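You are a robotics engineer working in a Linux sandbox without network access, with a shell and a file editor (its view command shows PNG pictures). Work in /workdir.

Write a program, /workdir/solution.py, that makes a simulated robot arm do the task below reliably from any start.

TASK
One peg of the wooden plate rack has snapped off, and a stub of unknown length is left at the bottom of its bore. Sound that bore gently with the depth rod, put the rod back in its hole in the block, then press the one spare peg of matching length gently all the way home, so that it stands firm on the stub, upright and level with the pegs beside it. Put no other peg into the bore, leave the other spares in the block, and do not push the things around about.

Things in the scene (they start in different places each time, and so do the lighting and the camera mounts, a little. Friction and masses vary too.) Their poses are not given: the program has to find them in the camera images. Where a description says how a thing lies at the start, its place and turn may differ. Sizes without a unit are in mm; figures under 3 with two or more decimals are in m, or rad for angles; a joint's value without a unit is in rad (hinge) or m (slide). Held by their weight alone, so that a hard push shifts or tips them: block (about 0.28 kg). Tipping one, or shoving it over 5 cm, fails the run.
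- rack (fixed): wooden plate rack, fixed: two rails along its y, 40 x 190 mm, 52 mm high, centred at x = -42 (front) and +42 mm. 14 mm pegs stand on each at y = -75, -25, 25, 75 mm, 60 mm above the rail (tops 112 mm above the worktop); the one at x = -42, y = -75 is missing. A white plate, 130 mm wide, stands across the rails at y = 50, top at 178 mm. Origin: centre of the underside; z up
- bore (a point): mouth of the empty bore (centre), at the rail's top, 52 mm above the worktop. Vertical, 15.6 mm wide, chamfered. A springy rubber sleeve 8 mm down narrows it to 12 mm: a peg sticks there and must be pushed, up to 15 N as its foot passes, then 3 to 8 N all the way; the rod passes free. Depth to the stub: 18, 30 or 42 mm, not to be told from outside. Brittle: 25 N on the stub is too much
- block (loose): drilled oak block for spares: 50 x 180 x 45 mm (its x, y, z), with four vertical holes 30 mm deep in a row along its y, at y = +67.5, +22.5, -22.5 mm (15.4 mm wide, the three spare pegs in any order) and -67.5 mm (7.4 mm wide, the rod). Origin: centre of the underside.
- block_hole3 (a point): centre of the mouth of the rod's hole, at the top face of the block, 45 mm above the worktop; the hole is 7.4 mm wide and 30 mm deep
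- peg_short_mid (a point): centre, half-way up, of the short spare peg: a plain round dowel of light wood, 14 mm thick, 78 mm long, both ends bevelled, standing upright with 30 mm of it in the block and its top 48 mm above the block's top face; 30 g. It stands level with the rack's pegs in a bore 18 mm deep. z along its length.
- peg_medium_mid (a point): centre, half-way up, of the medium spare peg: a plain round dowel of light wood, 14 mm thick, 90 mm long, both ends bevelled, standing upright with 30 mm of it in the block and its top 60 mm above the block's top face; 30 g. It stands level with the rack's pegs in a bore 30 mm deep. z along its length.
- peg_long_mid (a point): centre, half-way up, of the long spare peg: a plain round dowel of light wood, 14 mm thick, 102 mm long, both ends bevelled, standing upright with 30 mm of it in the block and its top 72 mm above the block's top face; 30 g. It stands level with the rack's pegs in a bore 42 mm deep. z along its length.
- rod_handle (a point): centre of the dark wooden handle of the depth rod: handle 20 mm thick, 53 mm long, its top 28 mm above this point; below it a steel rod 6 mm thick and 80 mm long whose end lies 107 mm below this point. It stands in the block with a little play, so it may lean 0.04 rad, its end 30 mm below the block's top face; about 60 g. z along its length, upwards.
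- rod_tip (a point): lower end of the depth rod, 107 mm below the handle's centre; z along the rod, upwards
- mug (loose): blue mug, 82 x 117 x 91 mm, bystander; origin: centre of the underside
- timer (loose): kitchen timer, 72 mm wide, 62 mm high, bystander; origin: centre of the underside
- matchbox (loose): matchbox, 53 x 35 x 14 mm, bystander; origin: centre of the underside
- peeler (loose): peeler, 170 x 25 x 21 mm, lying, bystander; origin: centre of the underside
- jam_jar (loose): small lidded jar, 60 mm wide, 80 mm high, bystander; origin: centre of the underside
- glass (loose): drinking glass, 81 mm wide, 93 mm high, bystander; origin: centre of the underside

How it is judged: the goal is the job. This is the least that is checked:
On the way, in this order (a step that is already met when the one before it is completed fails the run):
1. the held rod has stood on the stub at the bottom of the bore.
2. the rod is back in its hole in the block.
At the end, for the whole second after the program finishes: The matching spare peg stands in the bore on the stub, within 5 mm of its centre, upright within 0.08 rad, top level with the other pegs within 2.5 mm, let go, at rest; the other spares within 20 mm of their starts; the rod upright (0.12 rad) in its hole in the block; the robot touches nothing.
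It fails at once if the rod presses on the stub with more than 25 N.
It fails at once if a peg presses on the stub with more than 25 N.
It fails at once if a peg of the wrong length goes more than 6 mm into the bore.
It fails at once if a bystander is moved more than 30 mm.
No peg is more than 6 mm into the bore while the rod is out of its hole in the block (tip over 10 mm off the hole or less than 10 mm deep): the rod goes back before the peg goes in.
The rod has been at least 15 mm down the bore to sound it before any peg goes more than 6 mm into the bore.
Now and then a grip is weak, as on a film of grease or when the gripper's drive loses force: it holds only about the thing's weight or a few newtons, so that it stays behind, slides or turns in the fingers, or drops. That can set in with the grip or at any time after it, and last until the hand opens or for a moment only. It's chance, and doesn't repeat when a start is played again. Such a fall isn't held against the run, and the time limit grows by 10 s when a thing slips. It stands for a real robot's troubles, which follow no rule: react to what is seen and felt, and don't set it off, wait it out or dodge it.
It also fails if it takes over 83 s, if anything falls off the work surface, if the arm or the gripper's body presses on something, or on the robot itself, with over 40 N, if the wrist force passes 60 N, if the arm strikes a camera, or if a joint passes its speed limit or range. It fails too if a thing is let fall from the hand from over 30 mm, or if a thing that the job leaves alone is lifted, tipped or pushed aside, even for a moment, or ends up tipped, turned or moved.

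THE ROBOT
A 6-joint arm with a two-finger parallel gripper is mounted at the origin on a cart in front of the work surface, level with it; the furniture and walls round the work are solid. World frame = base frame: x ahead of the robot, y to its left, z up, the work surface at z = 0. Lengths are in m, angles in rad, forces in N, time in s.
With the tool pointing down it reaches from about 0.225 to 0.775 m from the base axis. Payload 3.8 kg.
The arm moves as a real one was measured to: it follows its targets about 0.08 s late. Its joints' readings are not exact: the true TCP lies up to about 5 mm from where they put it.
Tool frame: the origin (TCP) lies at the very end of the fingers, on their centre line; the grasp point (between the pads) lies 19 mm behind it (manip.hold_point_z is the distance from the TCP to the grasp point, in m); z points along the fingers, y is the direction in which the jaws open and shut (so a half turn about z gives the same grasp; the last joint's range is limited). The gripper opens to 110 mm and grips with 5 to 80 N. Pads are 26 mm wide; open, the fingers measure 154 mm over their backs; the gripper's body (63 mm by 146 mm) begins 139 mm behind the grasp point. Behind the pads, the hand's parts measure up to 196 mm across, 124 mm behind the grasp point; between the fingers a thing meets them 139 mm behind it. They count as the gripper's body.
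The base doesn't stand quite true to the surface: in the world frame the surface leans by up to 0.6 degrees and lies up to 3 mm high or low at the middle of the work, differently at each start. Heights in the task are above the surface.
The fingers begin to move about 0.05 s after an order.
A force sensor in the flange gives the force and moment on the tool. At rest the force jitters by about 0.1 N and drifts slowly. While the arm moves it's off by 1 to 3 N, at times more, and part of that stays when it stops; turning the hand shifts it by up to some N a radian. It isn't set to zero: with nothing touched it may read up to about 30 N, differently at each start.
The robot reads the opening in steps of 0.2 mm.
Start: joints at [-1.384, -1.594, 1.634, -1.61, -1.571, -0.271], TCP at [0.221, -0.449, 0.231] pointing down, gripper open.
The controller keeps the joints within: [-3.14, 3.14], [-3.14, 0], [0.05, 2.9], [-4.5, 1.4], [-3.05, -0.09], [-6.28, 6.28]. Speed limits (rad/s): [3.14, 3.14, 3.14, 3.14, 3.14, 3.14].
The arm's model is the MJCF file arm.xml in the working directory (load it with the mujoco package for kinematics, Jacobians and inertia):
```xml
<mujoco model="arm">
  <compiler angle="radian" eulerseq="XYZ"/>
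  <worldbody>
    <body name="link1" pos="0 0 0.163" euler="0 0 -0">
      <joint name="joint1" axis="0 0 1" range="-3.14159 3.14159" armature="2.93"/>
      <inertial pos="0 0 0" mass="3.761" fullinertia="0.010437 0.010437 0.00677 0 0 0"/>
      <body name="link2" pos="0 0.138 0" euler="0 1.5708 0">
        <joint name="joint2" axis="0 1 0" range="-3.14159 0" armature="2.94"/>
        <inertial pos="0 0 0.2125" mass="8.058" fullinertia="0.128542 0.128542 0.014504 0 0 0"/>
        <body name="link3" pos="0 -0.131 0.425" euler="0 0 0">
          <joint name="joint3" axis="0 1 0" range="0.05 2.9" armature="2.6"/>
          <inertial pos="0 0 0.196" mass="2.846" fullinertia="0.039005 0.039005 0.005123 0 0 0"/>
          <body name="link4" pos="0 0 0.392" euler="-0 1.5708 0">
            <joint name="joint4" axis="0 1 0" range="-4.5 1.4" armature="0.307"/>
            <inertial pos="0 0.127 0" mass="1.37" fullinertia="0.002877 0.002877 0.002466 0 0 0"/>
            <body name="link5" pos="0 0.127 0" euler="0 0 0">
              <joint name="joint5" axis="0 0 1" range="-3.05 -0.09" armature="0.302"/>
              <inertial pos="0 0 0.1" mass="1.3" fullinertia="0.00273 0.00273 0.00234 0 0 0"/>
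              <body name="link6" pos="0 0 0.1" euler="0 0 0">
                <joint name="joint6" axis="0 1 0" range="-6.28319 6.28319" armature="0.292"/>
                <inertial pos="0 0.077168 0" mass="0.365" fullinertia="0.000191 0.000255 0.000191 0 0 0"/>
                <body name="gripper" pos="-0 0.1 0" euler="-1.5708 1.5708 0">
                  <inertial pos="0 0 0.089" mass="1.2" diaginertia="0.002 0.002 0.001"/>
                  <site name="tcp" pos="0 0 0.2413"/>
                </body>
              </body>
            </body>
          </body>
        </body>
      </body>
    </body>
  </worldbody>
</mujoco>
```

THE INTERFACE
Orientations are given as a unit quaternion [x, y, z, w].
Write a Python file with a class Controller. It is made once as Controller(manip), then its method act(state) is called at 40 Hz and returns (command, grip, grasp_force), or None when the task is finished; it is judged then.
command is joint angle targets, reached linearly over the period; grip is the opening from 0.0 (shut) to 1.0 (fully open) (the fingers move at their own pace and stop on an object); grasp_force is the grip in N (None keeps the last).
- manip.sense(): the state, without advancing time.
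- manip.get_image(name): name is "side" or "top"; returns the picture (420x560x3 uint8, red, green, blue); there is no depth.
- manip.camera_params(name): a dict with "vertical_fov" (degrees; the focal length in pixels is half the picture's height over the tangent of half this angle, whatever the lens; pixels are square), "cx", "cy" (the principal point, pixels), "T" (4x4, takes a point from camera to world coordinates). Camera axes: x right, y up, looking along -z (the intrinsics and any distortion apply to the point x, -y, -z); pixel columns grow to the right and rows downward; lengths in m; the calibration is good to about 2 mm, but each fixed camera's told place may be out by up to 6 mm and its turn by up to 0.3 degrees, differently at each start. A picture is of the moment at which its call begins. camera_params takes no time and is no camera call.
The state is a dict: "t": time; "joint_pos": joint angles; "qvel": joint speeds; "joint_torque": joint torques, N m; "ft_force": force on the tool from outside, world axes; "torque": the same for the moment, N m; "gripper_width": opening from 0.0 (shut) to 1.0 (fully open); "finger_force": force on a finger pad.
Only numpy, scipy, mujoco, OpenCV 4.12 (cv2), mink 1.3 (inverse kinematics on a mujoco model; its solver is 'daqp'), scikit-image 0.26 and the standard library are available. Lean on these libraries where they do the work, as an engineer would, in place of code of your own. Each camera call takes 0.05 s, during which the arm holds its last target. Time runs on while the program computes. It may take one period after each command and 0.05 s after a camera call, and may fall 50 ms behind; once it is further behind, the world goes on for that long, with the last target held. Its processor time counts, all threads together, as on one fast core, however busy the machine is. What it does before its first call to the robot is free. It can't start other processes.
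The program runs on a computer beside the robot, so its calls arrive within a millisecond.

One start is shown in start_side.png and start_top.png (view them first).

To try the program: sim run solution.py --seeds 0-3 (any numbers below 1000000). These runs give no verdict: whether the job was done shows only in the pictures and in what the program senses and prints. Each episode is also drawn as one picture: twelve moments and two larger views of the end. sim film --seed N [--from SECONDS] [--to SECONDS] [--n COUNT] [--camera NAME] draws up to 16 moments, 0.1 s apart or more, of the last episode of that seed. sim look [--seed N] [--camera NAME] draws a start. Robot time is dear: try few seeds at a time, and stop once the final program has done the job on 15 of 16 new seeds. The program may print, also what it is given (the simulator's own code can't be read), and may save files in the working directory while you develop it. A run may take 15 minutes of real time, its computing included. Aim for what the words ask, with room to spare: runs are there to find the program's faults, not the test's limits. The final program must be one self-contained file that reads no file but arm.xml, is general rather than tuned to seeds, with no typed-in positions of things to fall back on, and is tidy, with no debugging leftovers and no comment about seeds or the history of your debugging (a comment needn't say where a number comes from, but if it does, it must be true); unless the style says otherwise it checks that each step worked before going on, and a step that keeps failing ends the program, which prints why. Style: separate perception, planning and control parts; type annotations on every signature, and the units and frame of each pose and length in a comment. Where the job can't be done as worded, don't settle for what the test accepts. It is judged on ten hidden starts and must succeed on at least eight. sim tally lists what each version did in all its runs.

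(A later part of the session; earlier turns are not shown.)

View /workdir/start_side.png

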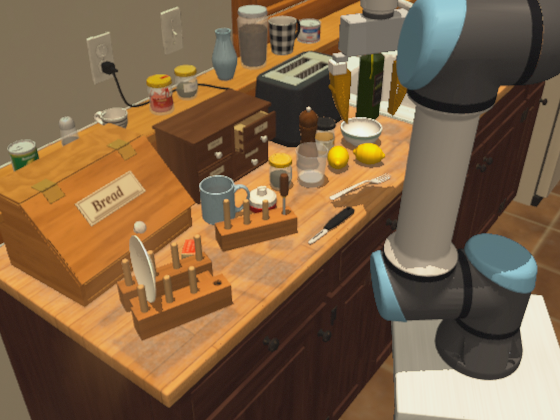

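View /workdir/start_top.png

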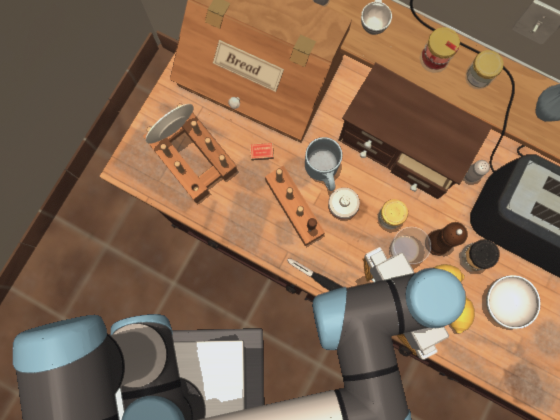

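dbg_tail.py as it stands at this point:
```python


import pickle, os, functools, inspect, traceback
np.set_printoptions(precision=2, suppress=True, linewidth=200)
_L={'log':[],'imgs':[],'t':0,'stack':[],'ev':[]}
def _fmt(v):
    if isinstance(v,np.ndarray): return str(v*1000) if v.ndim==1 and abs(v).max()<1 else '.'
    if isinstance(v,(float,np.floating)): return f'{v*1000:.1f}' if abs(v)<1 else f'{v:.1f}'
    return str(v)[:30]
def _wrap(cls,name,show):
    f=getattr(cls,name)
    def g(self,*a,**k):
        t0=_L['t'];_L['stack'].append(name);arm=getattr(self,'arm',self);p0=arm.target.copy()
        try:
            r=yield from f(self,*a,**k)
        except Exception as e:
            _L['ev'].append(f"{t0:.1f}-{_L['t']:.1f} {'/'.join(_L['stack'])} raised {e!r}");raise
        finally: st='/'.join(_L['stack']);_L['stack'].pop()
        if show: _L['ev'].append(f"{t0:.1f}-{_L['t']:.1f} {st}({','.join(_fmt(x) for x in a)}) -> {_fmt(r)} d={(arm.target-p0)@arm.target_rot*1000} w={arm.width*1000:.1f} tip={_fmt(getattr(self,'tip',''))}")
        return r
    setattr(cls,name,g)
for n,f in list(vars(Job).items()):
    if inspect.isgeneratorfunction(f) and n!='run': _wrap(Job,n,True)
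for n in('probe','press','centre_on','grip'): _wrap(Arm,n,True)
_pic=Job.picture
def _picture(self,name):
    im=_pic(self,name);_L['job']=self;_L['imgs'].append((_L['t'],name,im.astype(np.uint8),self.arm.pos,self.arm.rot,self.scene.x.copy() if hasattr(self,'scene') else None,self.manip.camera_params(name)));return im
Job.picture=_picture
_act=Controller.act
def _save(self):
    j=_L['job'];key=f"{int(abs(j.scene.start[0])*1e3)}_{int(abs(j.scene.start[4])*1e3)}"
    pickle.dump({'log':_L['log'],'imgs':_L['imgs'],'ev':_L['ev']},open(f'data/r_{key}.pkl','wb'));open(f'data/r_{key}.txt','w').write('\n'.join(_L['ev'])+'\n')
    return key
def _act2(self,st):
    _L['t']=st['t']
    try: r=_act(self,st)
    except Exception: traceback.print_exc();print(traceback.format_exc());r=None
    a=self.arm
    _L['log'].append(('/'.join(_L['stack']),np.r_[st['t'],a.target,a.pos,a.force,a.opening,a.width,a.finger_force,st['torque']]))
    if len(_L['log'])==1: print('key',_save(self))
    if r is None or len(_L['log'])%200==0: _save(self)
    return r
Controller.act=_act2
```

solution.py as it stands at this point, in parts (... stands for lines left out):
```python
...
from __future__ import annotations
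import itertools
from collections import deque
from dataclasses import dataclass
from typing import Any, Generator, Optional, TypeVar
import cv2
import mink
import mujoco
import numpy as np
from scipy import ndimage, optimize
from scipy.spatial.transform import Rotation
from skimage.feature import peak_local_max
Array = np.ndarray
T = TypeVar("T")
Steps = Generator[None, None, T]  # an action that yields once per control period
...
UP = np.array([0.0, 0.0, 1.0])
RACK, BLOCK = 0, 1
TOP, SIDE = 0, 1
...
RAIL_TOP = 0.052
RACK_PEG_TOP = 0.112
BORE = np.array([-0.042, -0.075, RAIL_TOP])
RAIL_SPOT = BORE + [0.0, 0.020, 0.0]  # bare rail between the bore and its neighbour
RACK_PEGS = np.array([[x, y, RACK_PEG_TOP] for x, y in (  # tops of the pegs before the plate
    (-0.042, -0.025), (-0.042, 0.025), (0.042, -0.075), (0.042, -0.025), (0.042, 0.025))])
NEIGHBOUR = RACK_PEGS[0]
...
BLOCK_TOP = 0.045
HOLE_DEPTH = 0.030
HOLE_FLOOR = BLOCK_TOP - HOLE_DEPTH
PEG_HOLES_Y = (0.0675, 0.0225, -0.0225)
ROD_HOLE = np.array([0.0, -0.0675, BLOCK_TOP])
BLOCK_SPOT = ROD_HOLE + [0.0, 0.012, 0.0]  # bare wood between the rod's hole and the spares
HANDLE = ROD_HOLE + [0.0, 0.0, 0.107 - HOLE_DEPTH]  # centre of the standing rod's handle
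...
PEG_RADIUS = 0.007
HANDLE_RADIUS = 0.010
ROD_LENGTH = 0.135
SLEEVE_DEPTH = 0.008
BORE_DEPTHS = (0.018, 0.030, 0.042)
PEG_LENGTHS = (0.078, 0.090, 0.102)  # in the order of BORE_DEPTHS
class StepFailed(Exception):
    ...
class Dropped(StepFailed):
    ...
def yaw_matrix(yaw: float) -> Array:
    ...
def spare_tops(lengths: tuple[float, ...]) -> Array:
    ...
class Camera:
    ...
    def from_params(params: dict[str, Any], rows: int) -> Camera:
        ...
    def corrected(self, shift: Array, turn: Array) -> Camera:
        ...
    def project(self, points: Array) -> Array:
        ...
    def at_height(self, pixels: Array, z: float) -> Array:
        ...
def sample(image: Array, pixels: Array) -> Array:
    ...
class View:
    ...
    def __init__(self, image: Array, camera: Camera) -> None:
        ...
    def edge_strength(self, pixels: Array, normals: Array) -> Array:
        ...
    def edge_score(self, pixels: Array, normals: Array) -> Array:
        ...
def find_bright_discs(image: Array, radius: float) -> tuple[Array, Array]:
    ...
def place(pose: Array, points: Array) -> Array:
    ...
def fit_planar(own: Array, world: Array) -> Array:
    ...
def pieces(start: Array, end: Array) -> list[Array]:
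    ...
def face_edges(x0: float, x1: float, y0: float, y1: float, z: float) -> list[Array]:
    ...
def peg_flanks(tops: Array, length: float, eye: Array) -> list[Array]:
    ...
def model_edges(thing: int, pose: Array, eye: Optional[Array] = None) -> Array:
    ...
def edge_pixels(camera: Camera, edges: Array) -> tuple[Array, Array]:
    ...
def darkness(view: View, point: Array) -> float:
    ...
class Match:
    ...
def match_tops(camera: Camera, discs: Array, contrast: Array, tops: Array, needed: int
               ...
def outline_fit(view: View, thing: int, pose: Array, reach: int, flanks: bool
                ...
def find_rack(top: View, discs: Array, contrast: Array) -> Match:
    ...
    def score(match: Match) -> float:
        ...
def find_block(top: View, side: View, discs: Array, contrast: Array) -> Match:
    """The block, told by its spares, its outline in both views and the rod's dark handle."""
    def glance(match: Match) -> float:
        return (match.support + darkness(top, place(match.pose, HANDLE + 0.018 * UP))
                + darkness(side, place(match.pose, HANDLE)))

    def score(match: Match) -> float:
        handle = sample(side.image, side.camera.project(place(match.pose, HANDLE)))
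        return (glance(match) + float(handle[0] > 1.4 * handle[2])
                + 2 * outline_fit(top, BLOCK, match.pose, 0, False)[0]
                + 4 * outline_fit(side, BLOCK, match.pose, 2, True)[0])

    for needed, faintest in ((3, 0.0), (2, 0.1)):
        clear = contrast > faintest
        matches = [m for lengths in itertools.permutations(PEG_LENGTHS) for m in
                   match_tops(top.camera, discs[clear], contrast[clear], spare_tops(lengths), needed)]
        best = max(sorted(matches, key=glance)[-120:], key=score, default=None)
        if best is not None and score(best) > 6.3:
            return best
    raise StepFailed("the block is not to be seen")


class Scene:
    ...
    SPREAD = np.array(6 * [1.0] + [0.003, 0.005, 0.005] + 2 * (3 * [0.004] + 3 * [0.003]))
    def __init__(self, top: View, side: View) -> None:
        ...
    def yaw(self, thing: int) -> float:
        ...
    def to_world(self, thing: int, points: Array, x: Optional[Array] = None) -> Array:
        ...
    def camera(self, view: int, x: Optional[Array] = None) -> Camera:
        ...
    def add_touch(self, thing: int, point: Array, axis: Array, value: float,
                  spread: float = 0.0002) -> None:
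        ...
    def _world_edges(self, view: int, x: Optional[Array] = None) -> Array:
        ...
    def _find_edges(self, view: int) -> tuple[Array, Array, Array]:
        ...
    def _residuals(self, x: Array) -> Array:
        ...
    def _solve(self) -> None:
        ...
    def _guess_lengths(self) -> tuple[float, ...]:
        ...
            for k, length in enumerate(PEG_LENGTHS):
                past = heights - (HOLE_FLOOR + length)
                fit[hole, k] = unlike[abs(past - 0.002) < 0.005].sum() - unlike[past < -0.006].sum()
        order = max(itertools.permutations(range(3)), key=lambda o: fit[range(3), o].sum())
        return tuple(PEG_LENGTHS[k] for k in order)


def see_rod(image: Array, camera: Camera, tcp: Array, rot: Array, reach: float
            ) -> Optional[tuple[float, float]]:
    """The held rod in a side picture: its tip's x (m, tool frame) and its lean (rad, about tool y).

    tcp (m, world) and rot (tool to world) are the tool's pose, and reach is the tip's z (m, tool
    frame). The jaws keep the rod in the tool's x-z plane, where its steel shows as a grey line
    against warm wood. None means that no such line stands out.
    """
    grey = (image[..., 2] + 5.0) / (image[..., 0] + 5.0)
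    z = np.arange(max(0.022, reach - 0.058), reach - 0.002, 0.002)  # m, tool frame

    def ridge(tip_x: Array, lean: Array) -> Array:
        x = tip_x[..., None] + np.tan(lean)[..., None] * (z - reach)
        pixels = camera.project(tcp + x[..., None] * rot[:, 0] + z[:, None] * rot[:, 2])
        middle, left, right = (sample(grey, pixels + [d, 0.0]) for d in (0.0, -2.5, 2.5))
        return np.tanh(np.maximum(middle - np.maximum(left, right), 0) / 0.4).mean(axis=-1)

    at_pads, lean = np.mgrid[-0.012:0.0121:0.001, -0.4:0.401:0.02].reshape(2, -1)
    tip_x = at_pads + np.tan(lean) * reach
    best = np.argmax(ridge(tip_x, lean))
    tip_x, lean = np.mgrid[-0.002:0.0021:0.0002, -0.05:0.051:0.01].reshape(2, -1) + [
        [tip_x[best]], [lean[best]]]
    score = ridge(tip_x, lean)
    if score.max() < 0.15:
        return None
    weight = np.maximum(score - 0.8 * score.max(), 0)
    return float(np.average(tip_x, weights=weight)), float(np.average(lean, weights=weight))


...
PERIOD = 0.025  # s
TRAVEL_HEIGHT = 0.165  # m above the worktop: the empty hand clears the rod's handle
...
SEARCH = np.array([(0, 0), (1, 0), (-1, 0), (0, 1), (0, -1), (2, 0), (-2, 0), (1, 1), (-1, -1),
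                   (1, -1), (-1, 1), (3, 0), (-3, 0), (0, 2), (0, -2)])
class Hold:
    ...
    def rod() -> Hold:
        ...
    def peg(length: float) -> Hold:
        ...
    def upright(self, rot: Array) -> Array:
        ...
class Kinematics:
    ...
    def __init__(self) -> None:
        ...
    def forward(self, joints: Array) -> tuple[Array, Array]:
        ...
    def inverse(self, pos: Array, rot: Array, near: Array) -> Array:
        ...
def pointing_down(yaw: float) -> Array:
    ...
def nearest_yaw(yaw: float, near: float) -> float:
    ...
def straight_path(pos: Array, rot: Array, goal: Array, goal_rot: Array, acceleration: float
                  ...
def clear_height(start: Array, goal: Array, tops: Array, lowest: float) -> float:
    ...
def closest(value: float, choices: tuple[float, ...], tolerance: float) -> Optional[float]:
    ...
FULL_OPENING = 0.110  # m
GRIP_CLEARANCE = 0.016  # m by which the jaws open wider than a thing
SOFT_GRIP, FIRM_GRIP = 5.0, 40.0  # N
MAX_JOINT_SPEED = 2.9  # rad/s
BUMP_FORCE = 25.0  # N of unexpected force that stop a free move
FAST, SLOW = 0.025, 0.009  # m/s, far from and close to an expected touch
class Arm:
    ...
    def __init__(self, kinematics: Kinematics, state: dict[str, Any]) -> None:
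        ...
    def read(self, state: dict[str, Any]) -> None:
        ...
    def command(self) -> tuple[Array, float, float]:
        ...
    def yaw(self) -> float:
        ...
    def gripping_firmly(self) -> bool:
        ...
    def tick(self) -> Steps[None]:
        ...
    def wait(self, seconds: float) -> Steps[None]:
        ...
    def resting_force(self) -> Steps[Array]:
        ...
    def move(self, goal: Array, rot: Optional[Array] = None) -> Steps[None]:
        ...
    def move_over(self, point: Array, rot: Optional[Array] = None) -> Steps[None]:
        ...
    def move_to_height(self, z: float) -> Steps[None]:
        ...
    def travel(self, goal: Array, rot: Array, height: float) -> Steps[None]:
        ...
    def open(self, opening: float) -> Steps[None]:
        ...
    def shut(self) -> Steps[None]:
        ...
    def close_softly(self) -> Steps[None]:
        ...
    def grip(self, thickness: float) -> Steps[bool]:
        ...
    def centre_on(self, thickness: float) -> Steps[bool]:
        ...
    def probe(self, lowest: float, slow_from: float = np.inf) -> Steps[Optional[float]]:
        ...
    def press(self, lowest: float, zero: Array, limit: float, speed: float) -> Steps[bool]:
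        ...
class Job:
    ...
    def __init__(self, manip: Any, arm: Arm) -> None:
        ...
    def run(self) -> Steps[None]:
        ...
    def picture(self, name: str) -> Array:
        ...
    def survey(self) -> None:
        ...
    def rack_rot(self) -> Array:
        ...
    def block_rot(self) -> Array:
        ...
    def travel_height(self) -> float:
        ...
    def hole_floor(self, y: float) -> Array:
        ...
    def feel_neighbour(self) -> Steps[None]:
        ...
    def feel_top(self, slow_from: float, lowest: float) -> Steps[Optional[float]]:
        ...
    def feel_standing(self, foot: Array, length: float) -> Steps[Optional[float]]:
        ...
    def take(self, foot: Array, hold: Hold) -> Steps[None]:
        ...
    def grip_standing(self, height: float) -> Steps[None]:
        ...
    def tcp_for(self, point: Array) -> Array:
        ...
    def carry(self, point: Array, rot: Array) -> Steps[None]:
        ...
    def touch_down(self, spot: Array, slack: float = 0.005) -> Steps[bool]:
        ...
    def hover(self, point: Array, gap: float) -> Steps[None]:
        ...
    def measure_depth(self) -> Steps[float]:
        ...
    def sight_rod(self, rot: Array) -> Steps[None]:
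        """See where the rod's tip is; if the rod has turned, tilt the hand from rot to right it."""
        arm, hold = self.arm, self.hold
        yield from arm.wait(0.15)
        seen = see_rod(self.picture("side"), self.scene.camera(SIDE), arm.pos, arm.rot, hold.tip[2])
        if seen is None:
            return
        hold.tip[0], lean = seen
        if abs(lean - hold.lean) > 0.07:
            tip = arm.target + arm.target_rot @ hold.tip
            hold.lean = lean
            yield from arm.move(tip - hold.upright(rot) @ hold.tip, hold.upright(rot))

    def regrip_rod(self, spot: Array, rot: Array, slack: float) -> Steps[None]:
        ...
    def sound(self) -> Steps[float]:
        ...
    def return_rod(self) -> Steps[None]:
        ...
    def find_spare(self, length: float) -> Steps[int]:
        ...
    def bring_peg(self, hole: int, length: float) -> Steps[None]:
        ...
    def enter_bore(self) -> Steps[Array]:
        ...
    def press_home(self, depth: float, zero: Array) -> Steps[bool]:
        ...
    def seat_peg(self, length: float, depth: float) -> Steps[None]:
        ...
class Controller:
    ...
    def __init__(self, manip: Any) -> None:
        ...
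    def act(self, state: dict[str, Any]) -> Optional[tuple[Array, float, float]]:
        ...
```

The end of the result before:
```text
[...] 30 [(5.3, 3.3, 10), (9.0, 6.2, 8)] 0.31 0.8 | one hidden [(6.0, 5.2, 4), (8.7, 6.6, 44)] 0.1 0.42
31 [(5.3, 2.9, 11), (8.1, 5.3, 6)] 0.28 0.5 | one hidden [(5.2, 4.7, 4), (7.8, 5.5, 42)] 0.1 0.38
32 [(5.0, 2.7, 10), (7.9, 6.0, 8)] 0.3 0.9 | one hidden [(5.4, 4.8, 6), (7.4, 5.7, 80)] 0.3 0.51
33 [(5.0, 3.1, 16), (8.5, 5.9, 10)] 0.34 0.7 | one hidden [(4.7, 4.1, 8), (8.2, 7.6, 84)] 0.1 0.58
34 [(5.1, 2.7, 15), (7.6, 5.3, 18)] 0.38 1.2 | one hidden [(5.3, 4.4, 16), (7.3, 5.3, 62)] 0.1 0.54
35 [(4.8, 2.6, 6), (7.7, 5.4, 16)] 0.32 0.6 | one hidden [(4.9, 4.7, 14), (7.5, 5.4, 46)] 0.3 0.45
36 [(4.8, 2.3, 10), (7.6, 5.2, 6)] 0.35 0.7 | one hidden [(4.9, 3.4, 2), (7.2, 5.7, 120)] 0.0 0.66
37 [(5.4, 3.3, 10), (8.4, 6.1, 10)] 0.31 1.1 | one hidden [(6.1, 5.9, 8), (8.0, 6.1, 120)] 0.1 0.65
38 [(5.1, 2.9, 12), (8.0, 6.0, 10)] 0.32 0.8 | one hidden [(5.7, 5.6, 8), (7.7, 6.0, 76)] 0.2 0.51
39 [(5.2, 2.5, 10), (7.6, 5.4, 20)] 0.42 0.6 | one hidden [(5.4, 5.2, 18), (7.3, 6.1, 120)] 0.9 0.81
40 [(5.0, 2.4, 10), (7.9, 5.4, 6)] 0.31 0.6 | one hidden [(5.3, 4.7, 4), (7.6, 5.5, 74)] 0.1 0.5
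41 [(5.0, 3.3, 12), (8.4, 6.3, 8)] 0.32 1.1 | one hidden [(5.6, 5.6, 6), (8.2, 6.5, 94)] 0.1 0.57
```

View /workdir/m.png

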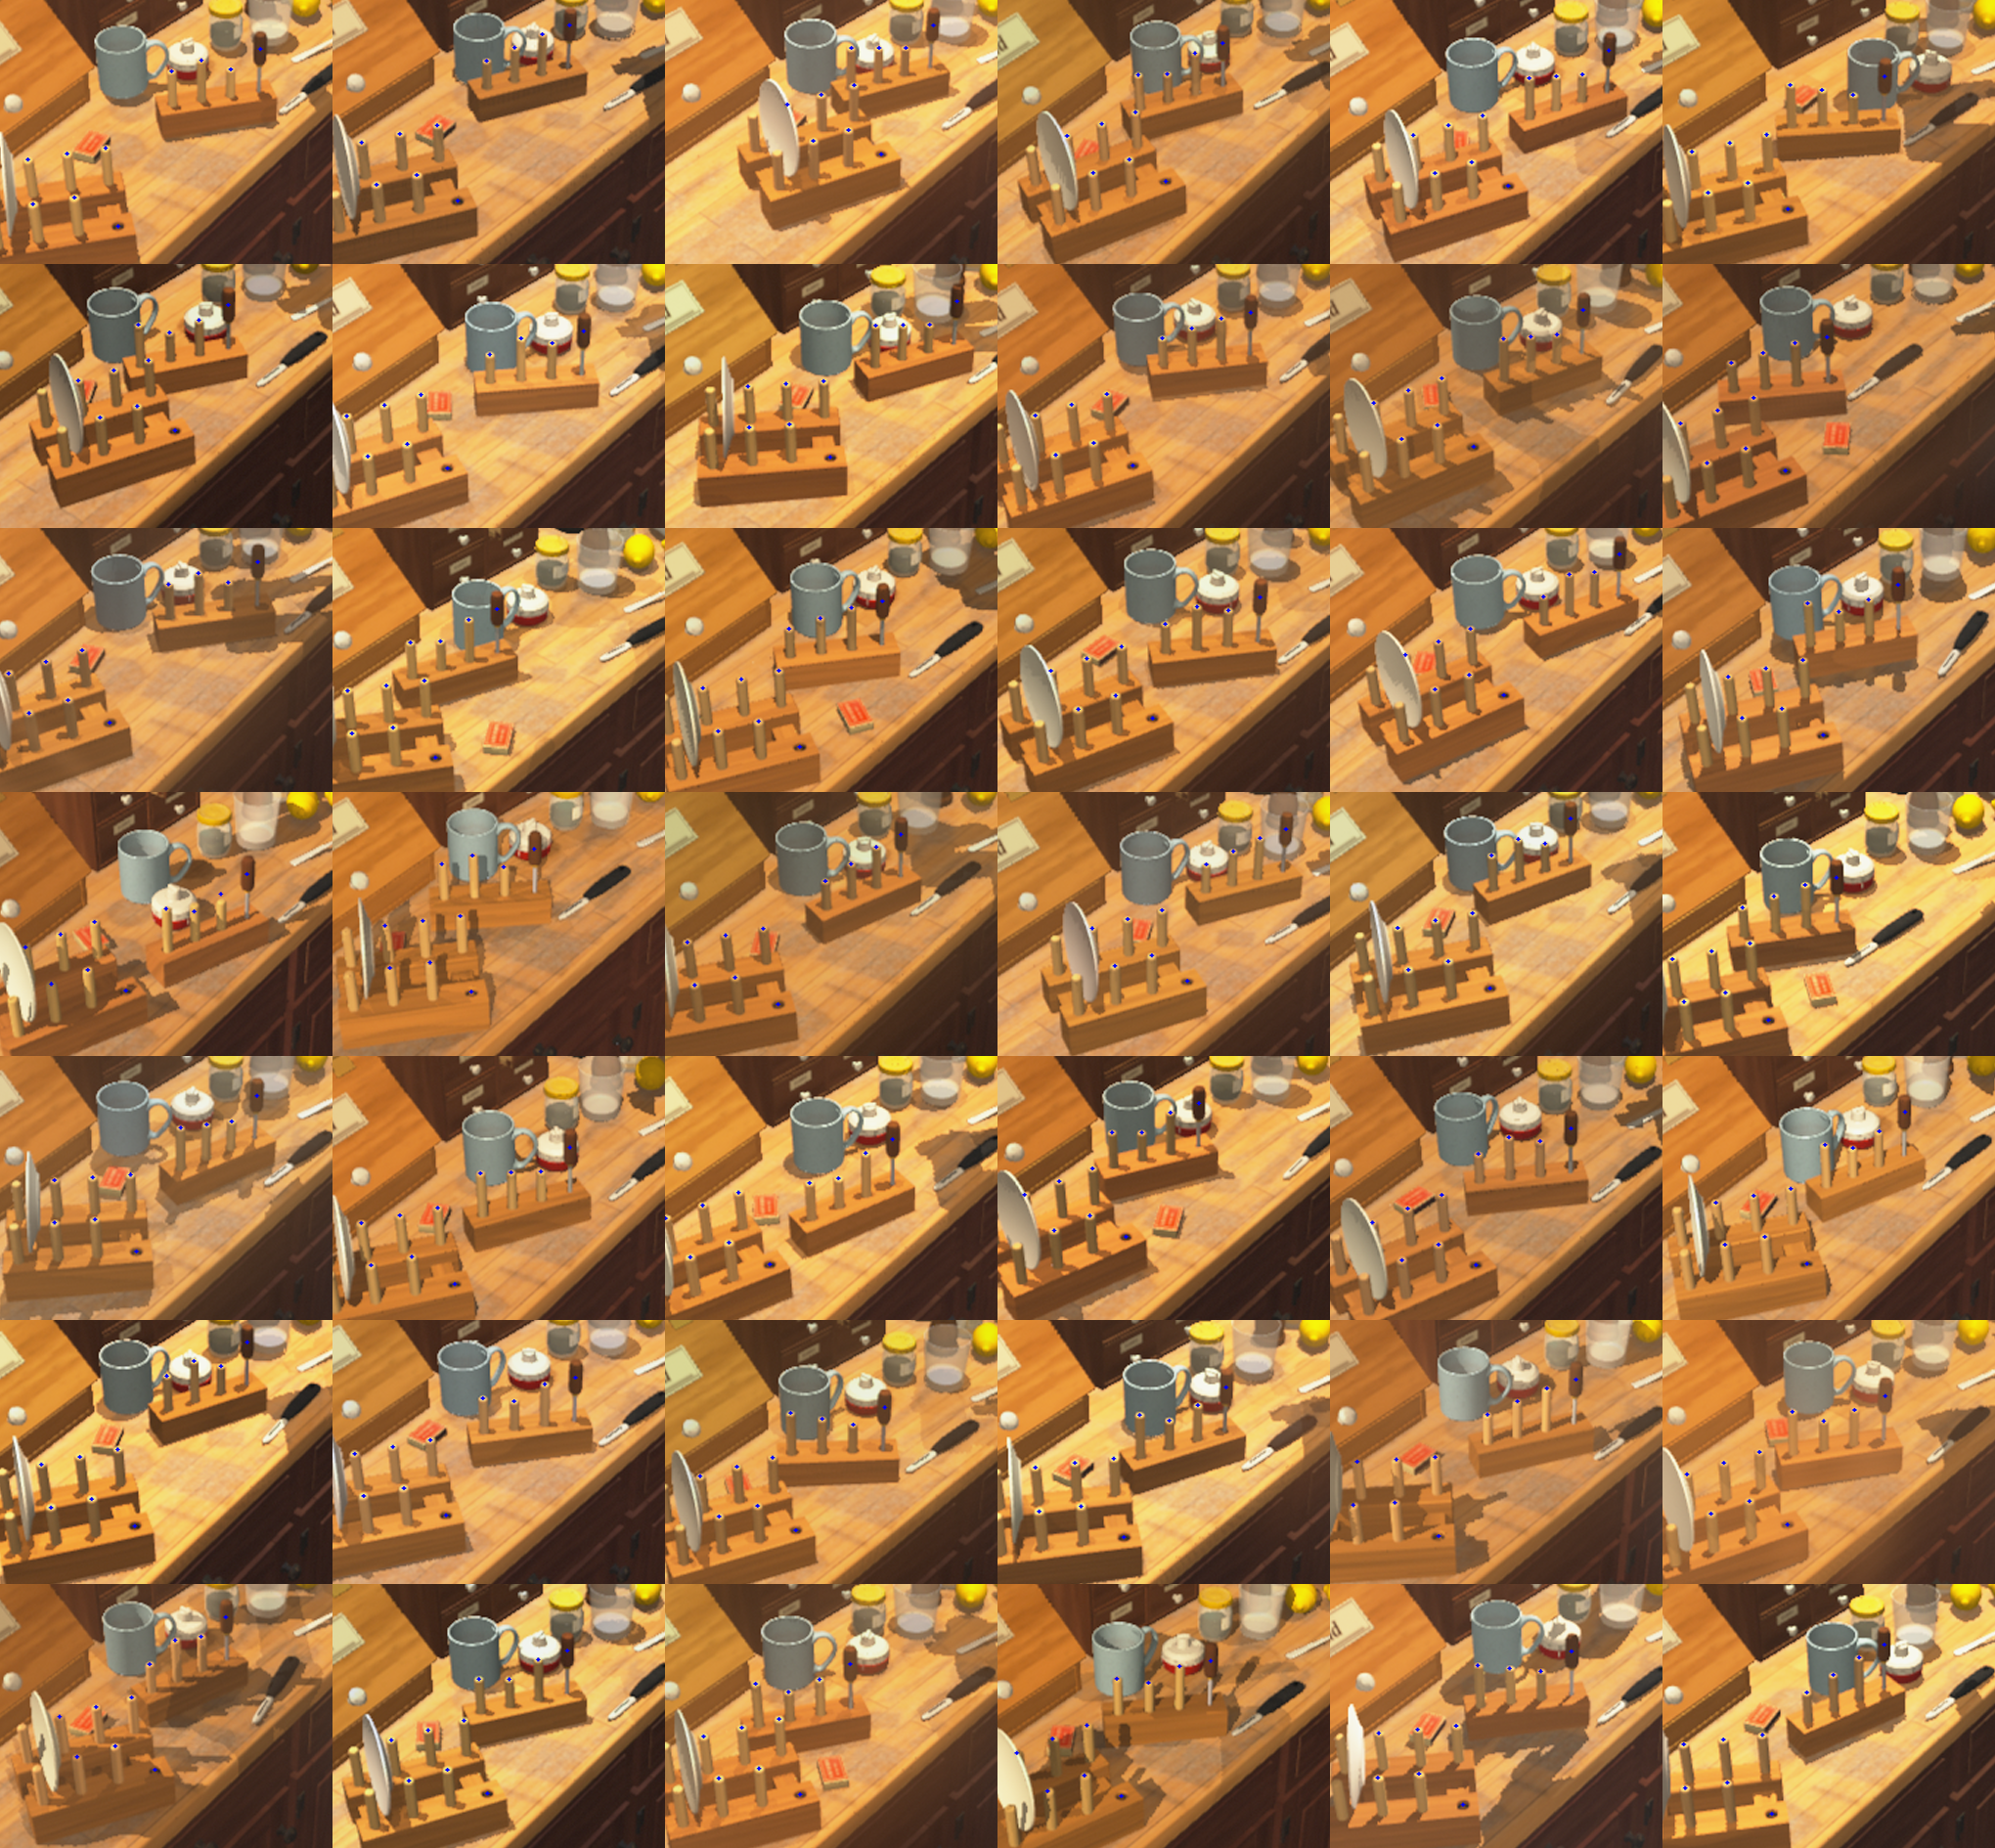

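```bash
cd /workdir; python - <<'E'
s=open('solution.py').read()
def rep(a,b):
    global s
    assert s.count(a)==1,(a,s.count(a)); s=s.replace(a,b)
def between(a,b,new):
    global s
    i=s.index(a);j=s.index(b,i) if b else len(s); s=s[:i]+new+s[j:]
rep("for needed, faintest in ((3, 0.0), (2, 0.1)):","for needed, faintest, enough in ((3, 0.0, 6.6), (2, 0.08, 6.0)):")
rep("score(best) > 6.3","score(best) > enough")
between("def see_rod","\n\n# =====",'''def see_rod(image: Array, camera: Camera, tcp: Array, rot: Array, reach: float, known_lean: float
            ) -> Optional[tuple[float, float]]:
    """The held rod in a side picture: its tip's x (m, tool frame) and its lean (rad, about tool y).

    tcp (m, world) and rot (tool to world) are the tool's pose, and reach is the tip's z (m, tool
    frame). The jaws keep the rod in the tool's x-z plane, where its steel shows as a grey line
    against warm wood. None means that no such line stands out.
    """
    grey = (image[..., 2] + 5.0) / (image[..., 0] + 5.0)
    z = np.arange(max(0.022, reach - 0.058), reach - 0.002, 0.002)  # m, tool frame
    trust = np.linspace(1, 3, len(z))  # wood lies behind the tip, but anything may higher up

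    def ridge(tip_x: Array, lean: Array) -> Array:
        x = tip_x[:, None] + np.tan(lean)[:, None] * (z - reach)
        pixels = camera.project(tcp + x[..., None] * rot[:, 0] + z[:, None] * rot[:, 2])
        middle, left, right = (sample(grey, pixels + [d, 0.0]) for d in (0.0, -2.5, 2.5))
        line = np.tanh(np.maximum(middle - np.maximum(left, right), 0) / 0.4)
        return np.average(line, axis=1, weights=trust)

    at_pads, lean = np.mgrid[-0.008:0.0081:0.001, -0.4:0.401:0.02].reshape(2, -1)
    tip_x = at_pads + np.tan(lean) * reach
    best = np.argmax(ridge(tip_x, lean) * np.where(abs(lean - known_lean) < 0.05, 1.0, 0.8))
    nudge_x, nudge_lean = np.mgrid[-0.002:0.0021:0.0002, -0.03:0.031:0.01].reshape(2, -1)
    tip_x, lean = tip_x[best] + nudge_x, lean[best] + nudge_lean
    score = ridge(tip_x, lean)
    if score.max() < 0.15:
        return None
    weight = np.maximum(score - 0.8 * score.max(), 0)
    return float(np.average(tip_x, weights=weight)), float(np.average(lean, weights=weight))
''')
rep('''        seen = see_rod(self.picture("side"), self.scene.camera(SIDE), arm.pos, arm.rot, hold.tip[2])
''','''        seen = see_rod(self.picture("side"), self.scene.camera(SIDE), arm.pos, arm.rot,
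                       hold.tip[2], hold.lean)
''')
rep("abs(lean - hold.lean) > 0.07","abs(lean - hold.lean) > 0.08")
open('solution.py','w').write(s)
d=open('dbg_tail.py').read()
d=d.replace("tip={_fmt(getattr(self,'tip',''))}","tip={(_fmt(self.hold.tip)+' lean %.2f'%self.hold.lean) if hasattr(self,'hold') else ''}")
d=d.replace("_pic=Job.picture","_see=see_rod\ndef see_rod(*a):\n    r=_see(*a);_L['ev'].append(f'   see_rod {None if r is None else (round(r[0]*1000,2),round(r[1],3))}');return r\n_pic=Job.picture")
open('dbg_tail.py','w').write(d)
E
cat > inj_tail.py <<'E'

# faults: (stack substring, delay s, finger force N, duration s or None = until the hand opens)
_act3=Controller.act
_I={'seen':{}, 'on':None,'done':set()}
def _act4(self,st):
    st=dict(st);ff=st['finger_force'];t=st['t']
    if _I['on']: st['finger_force']=40.0
    r=_act3(self,st)
    if r is None: return r
    tag='/'.join(_L['stack']);a=self.arm
    for k,(key,delay,f,dur) in enumerate(FAULTS):
        if key in tag: _I['seen'].setdefault(k,t)
        if k in _I['seen'] and k not in _I['done'] and t>=_I['seen'][k]+delay and a.held_width:
            _I['done'].add(k);_I['on']=[f,dur,t,a.held_width+(.001 if f==0 else -.0025)];print(f'[inject {key} f={f} at {t:.1f}]')
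    if _I['on']:
        f,dur,t0,w=_I['on']
        if r[1]>0.05 or (dur and t>t0+dur): _I['on']=None
        else:
            if f>0 and t>t0+.1: _I['on'][3]=w=w+np.clip(.00012*(ff-f),-.0002,.0002)
            _L['log'][-1][1][12]=ff
            return r[0],w/.11,5.0
    return r
Controller.act=_act4
E
cat > inj.sh <<'E'
cd /workdir; (cat solution.py dbg_tail.py; echo "$2"; cat inj_tail.py) > inj_$1.py; sim run inj_$1.py --seeds $1
E
sh inj.sh 60 "FAULTS=[('sound/touch_down',0.0,0.5,None),('press_home',0.3,1.5,None)]"
sh inj.sh 61 "FAULTS=[('return_rod/touch_down',0.0,0.5,None),('bring_peg/touch_down',0.0,0.35,None)]"
sh inj.sh 62 "FAULTS=[('sound/carry',0.1,0,0.9),('bring_peg/carry',0.1,0,0.9)]"
```

```text
seed 60: ran (24.97 s, 0.28 s of it while the program computed)
  peaks (forces smoothed over 0.04 s; joint_speed as a share of its limit): {'wrist_N': 9.97, 'joint_speed': 0.69}
  printed:
    key 573_238
    [inject sound/touch_down f=0.5 at 15.4]
    The rod has left the fingers.
    Stopped: the fingers do not shut.
seed 60 drawn, picture: /workdir/pics/film_56_60.png
1 run
seed 61: ran (42.13 s, 0.28 s of it while the program computed)
  peaks (forces smoothed over 0.04 s; joint_speed as a share of its limit): {'wrist_N': 31.82, 'joint_speed': 0.69}
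  printed:
    key 577_241
    [inject return_rod/touch_down f=0.5 at 25.1]
    The rod slides in the fingers; gripping again.
    Stopped: the hand ran into something.
seed 61 drawn, picture: /workdir/pics/film_57_61.png
1 run
seed 62: ran (38.87 s, 0.19 s of it while the program computed)
  peaks (forces smoothed over 0.04 s; joint_speed as a share of its limit): {'wrist_N': 52.0, 'joint_speed': 0.69}
  printed:
    key 574_226
    [inject sound/carry f=0 at 12.9]
    The rod has left the fingers.
    Stopped: the hand ran into something.
seed 62 drawn, picture: /workdir/pics/film_58_62.png
1 run
```

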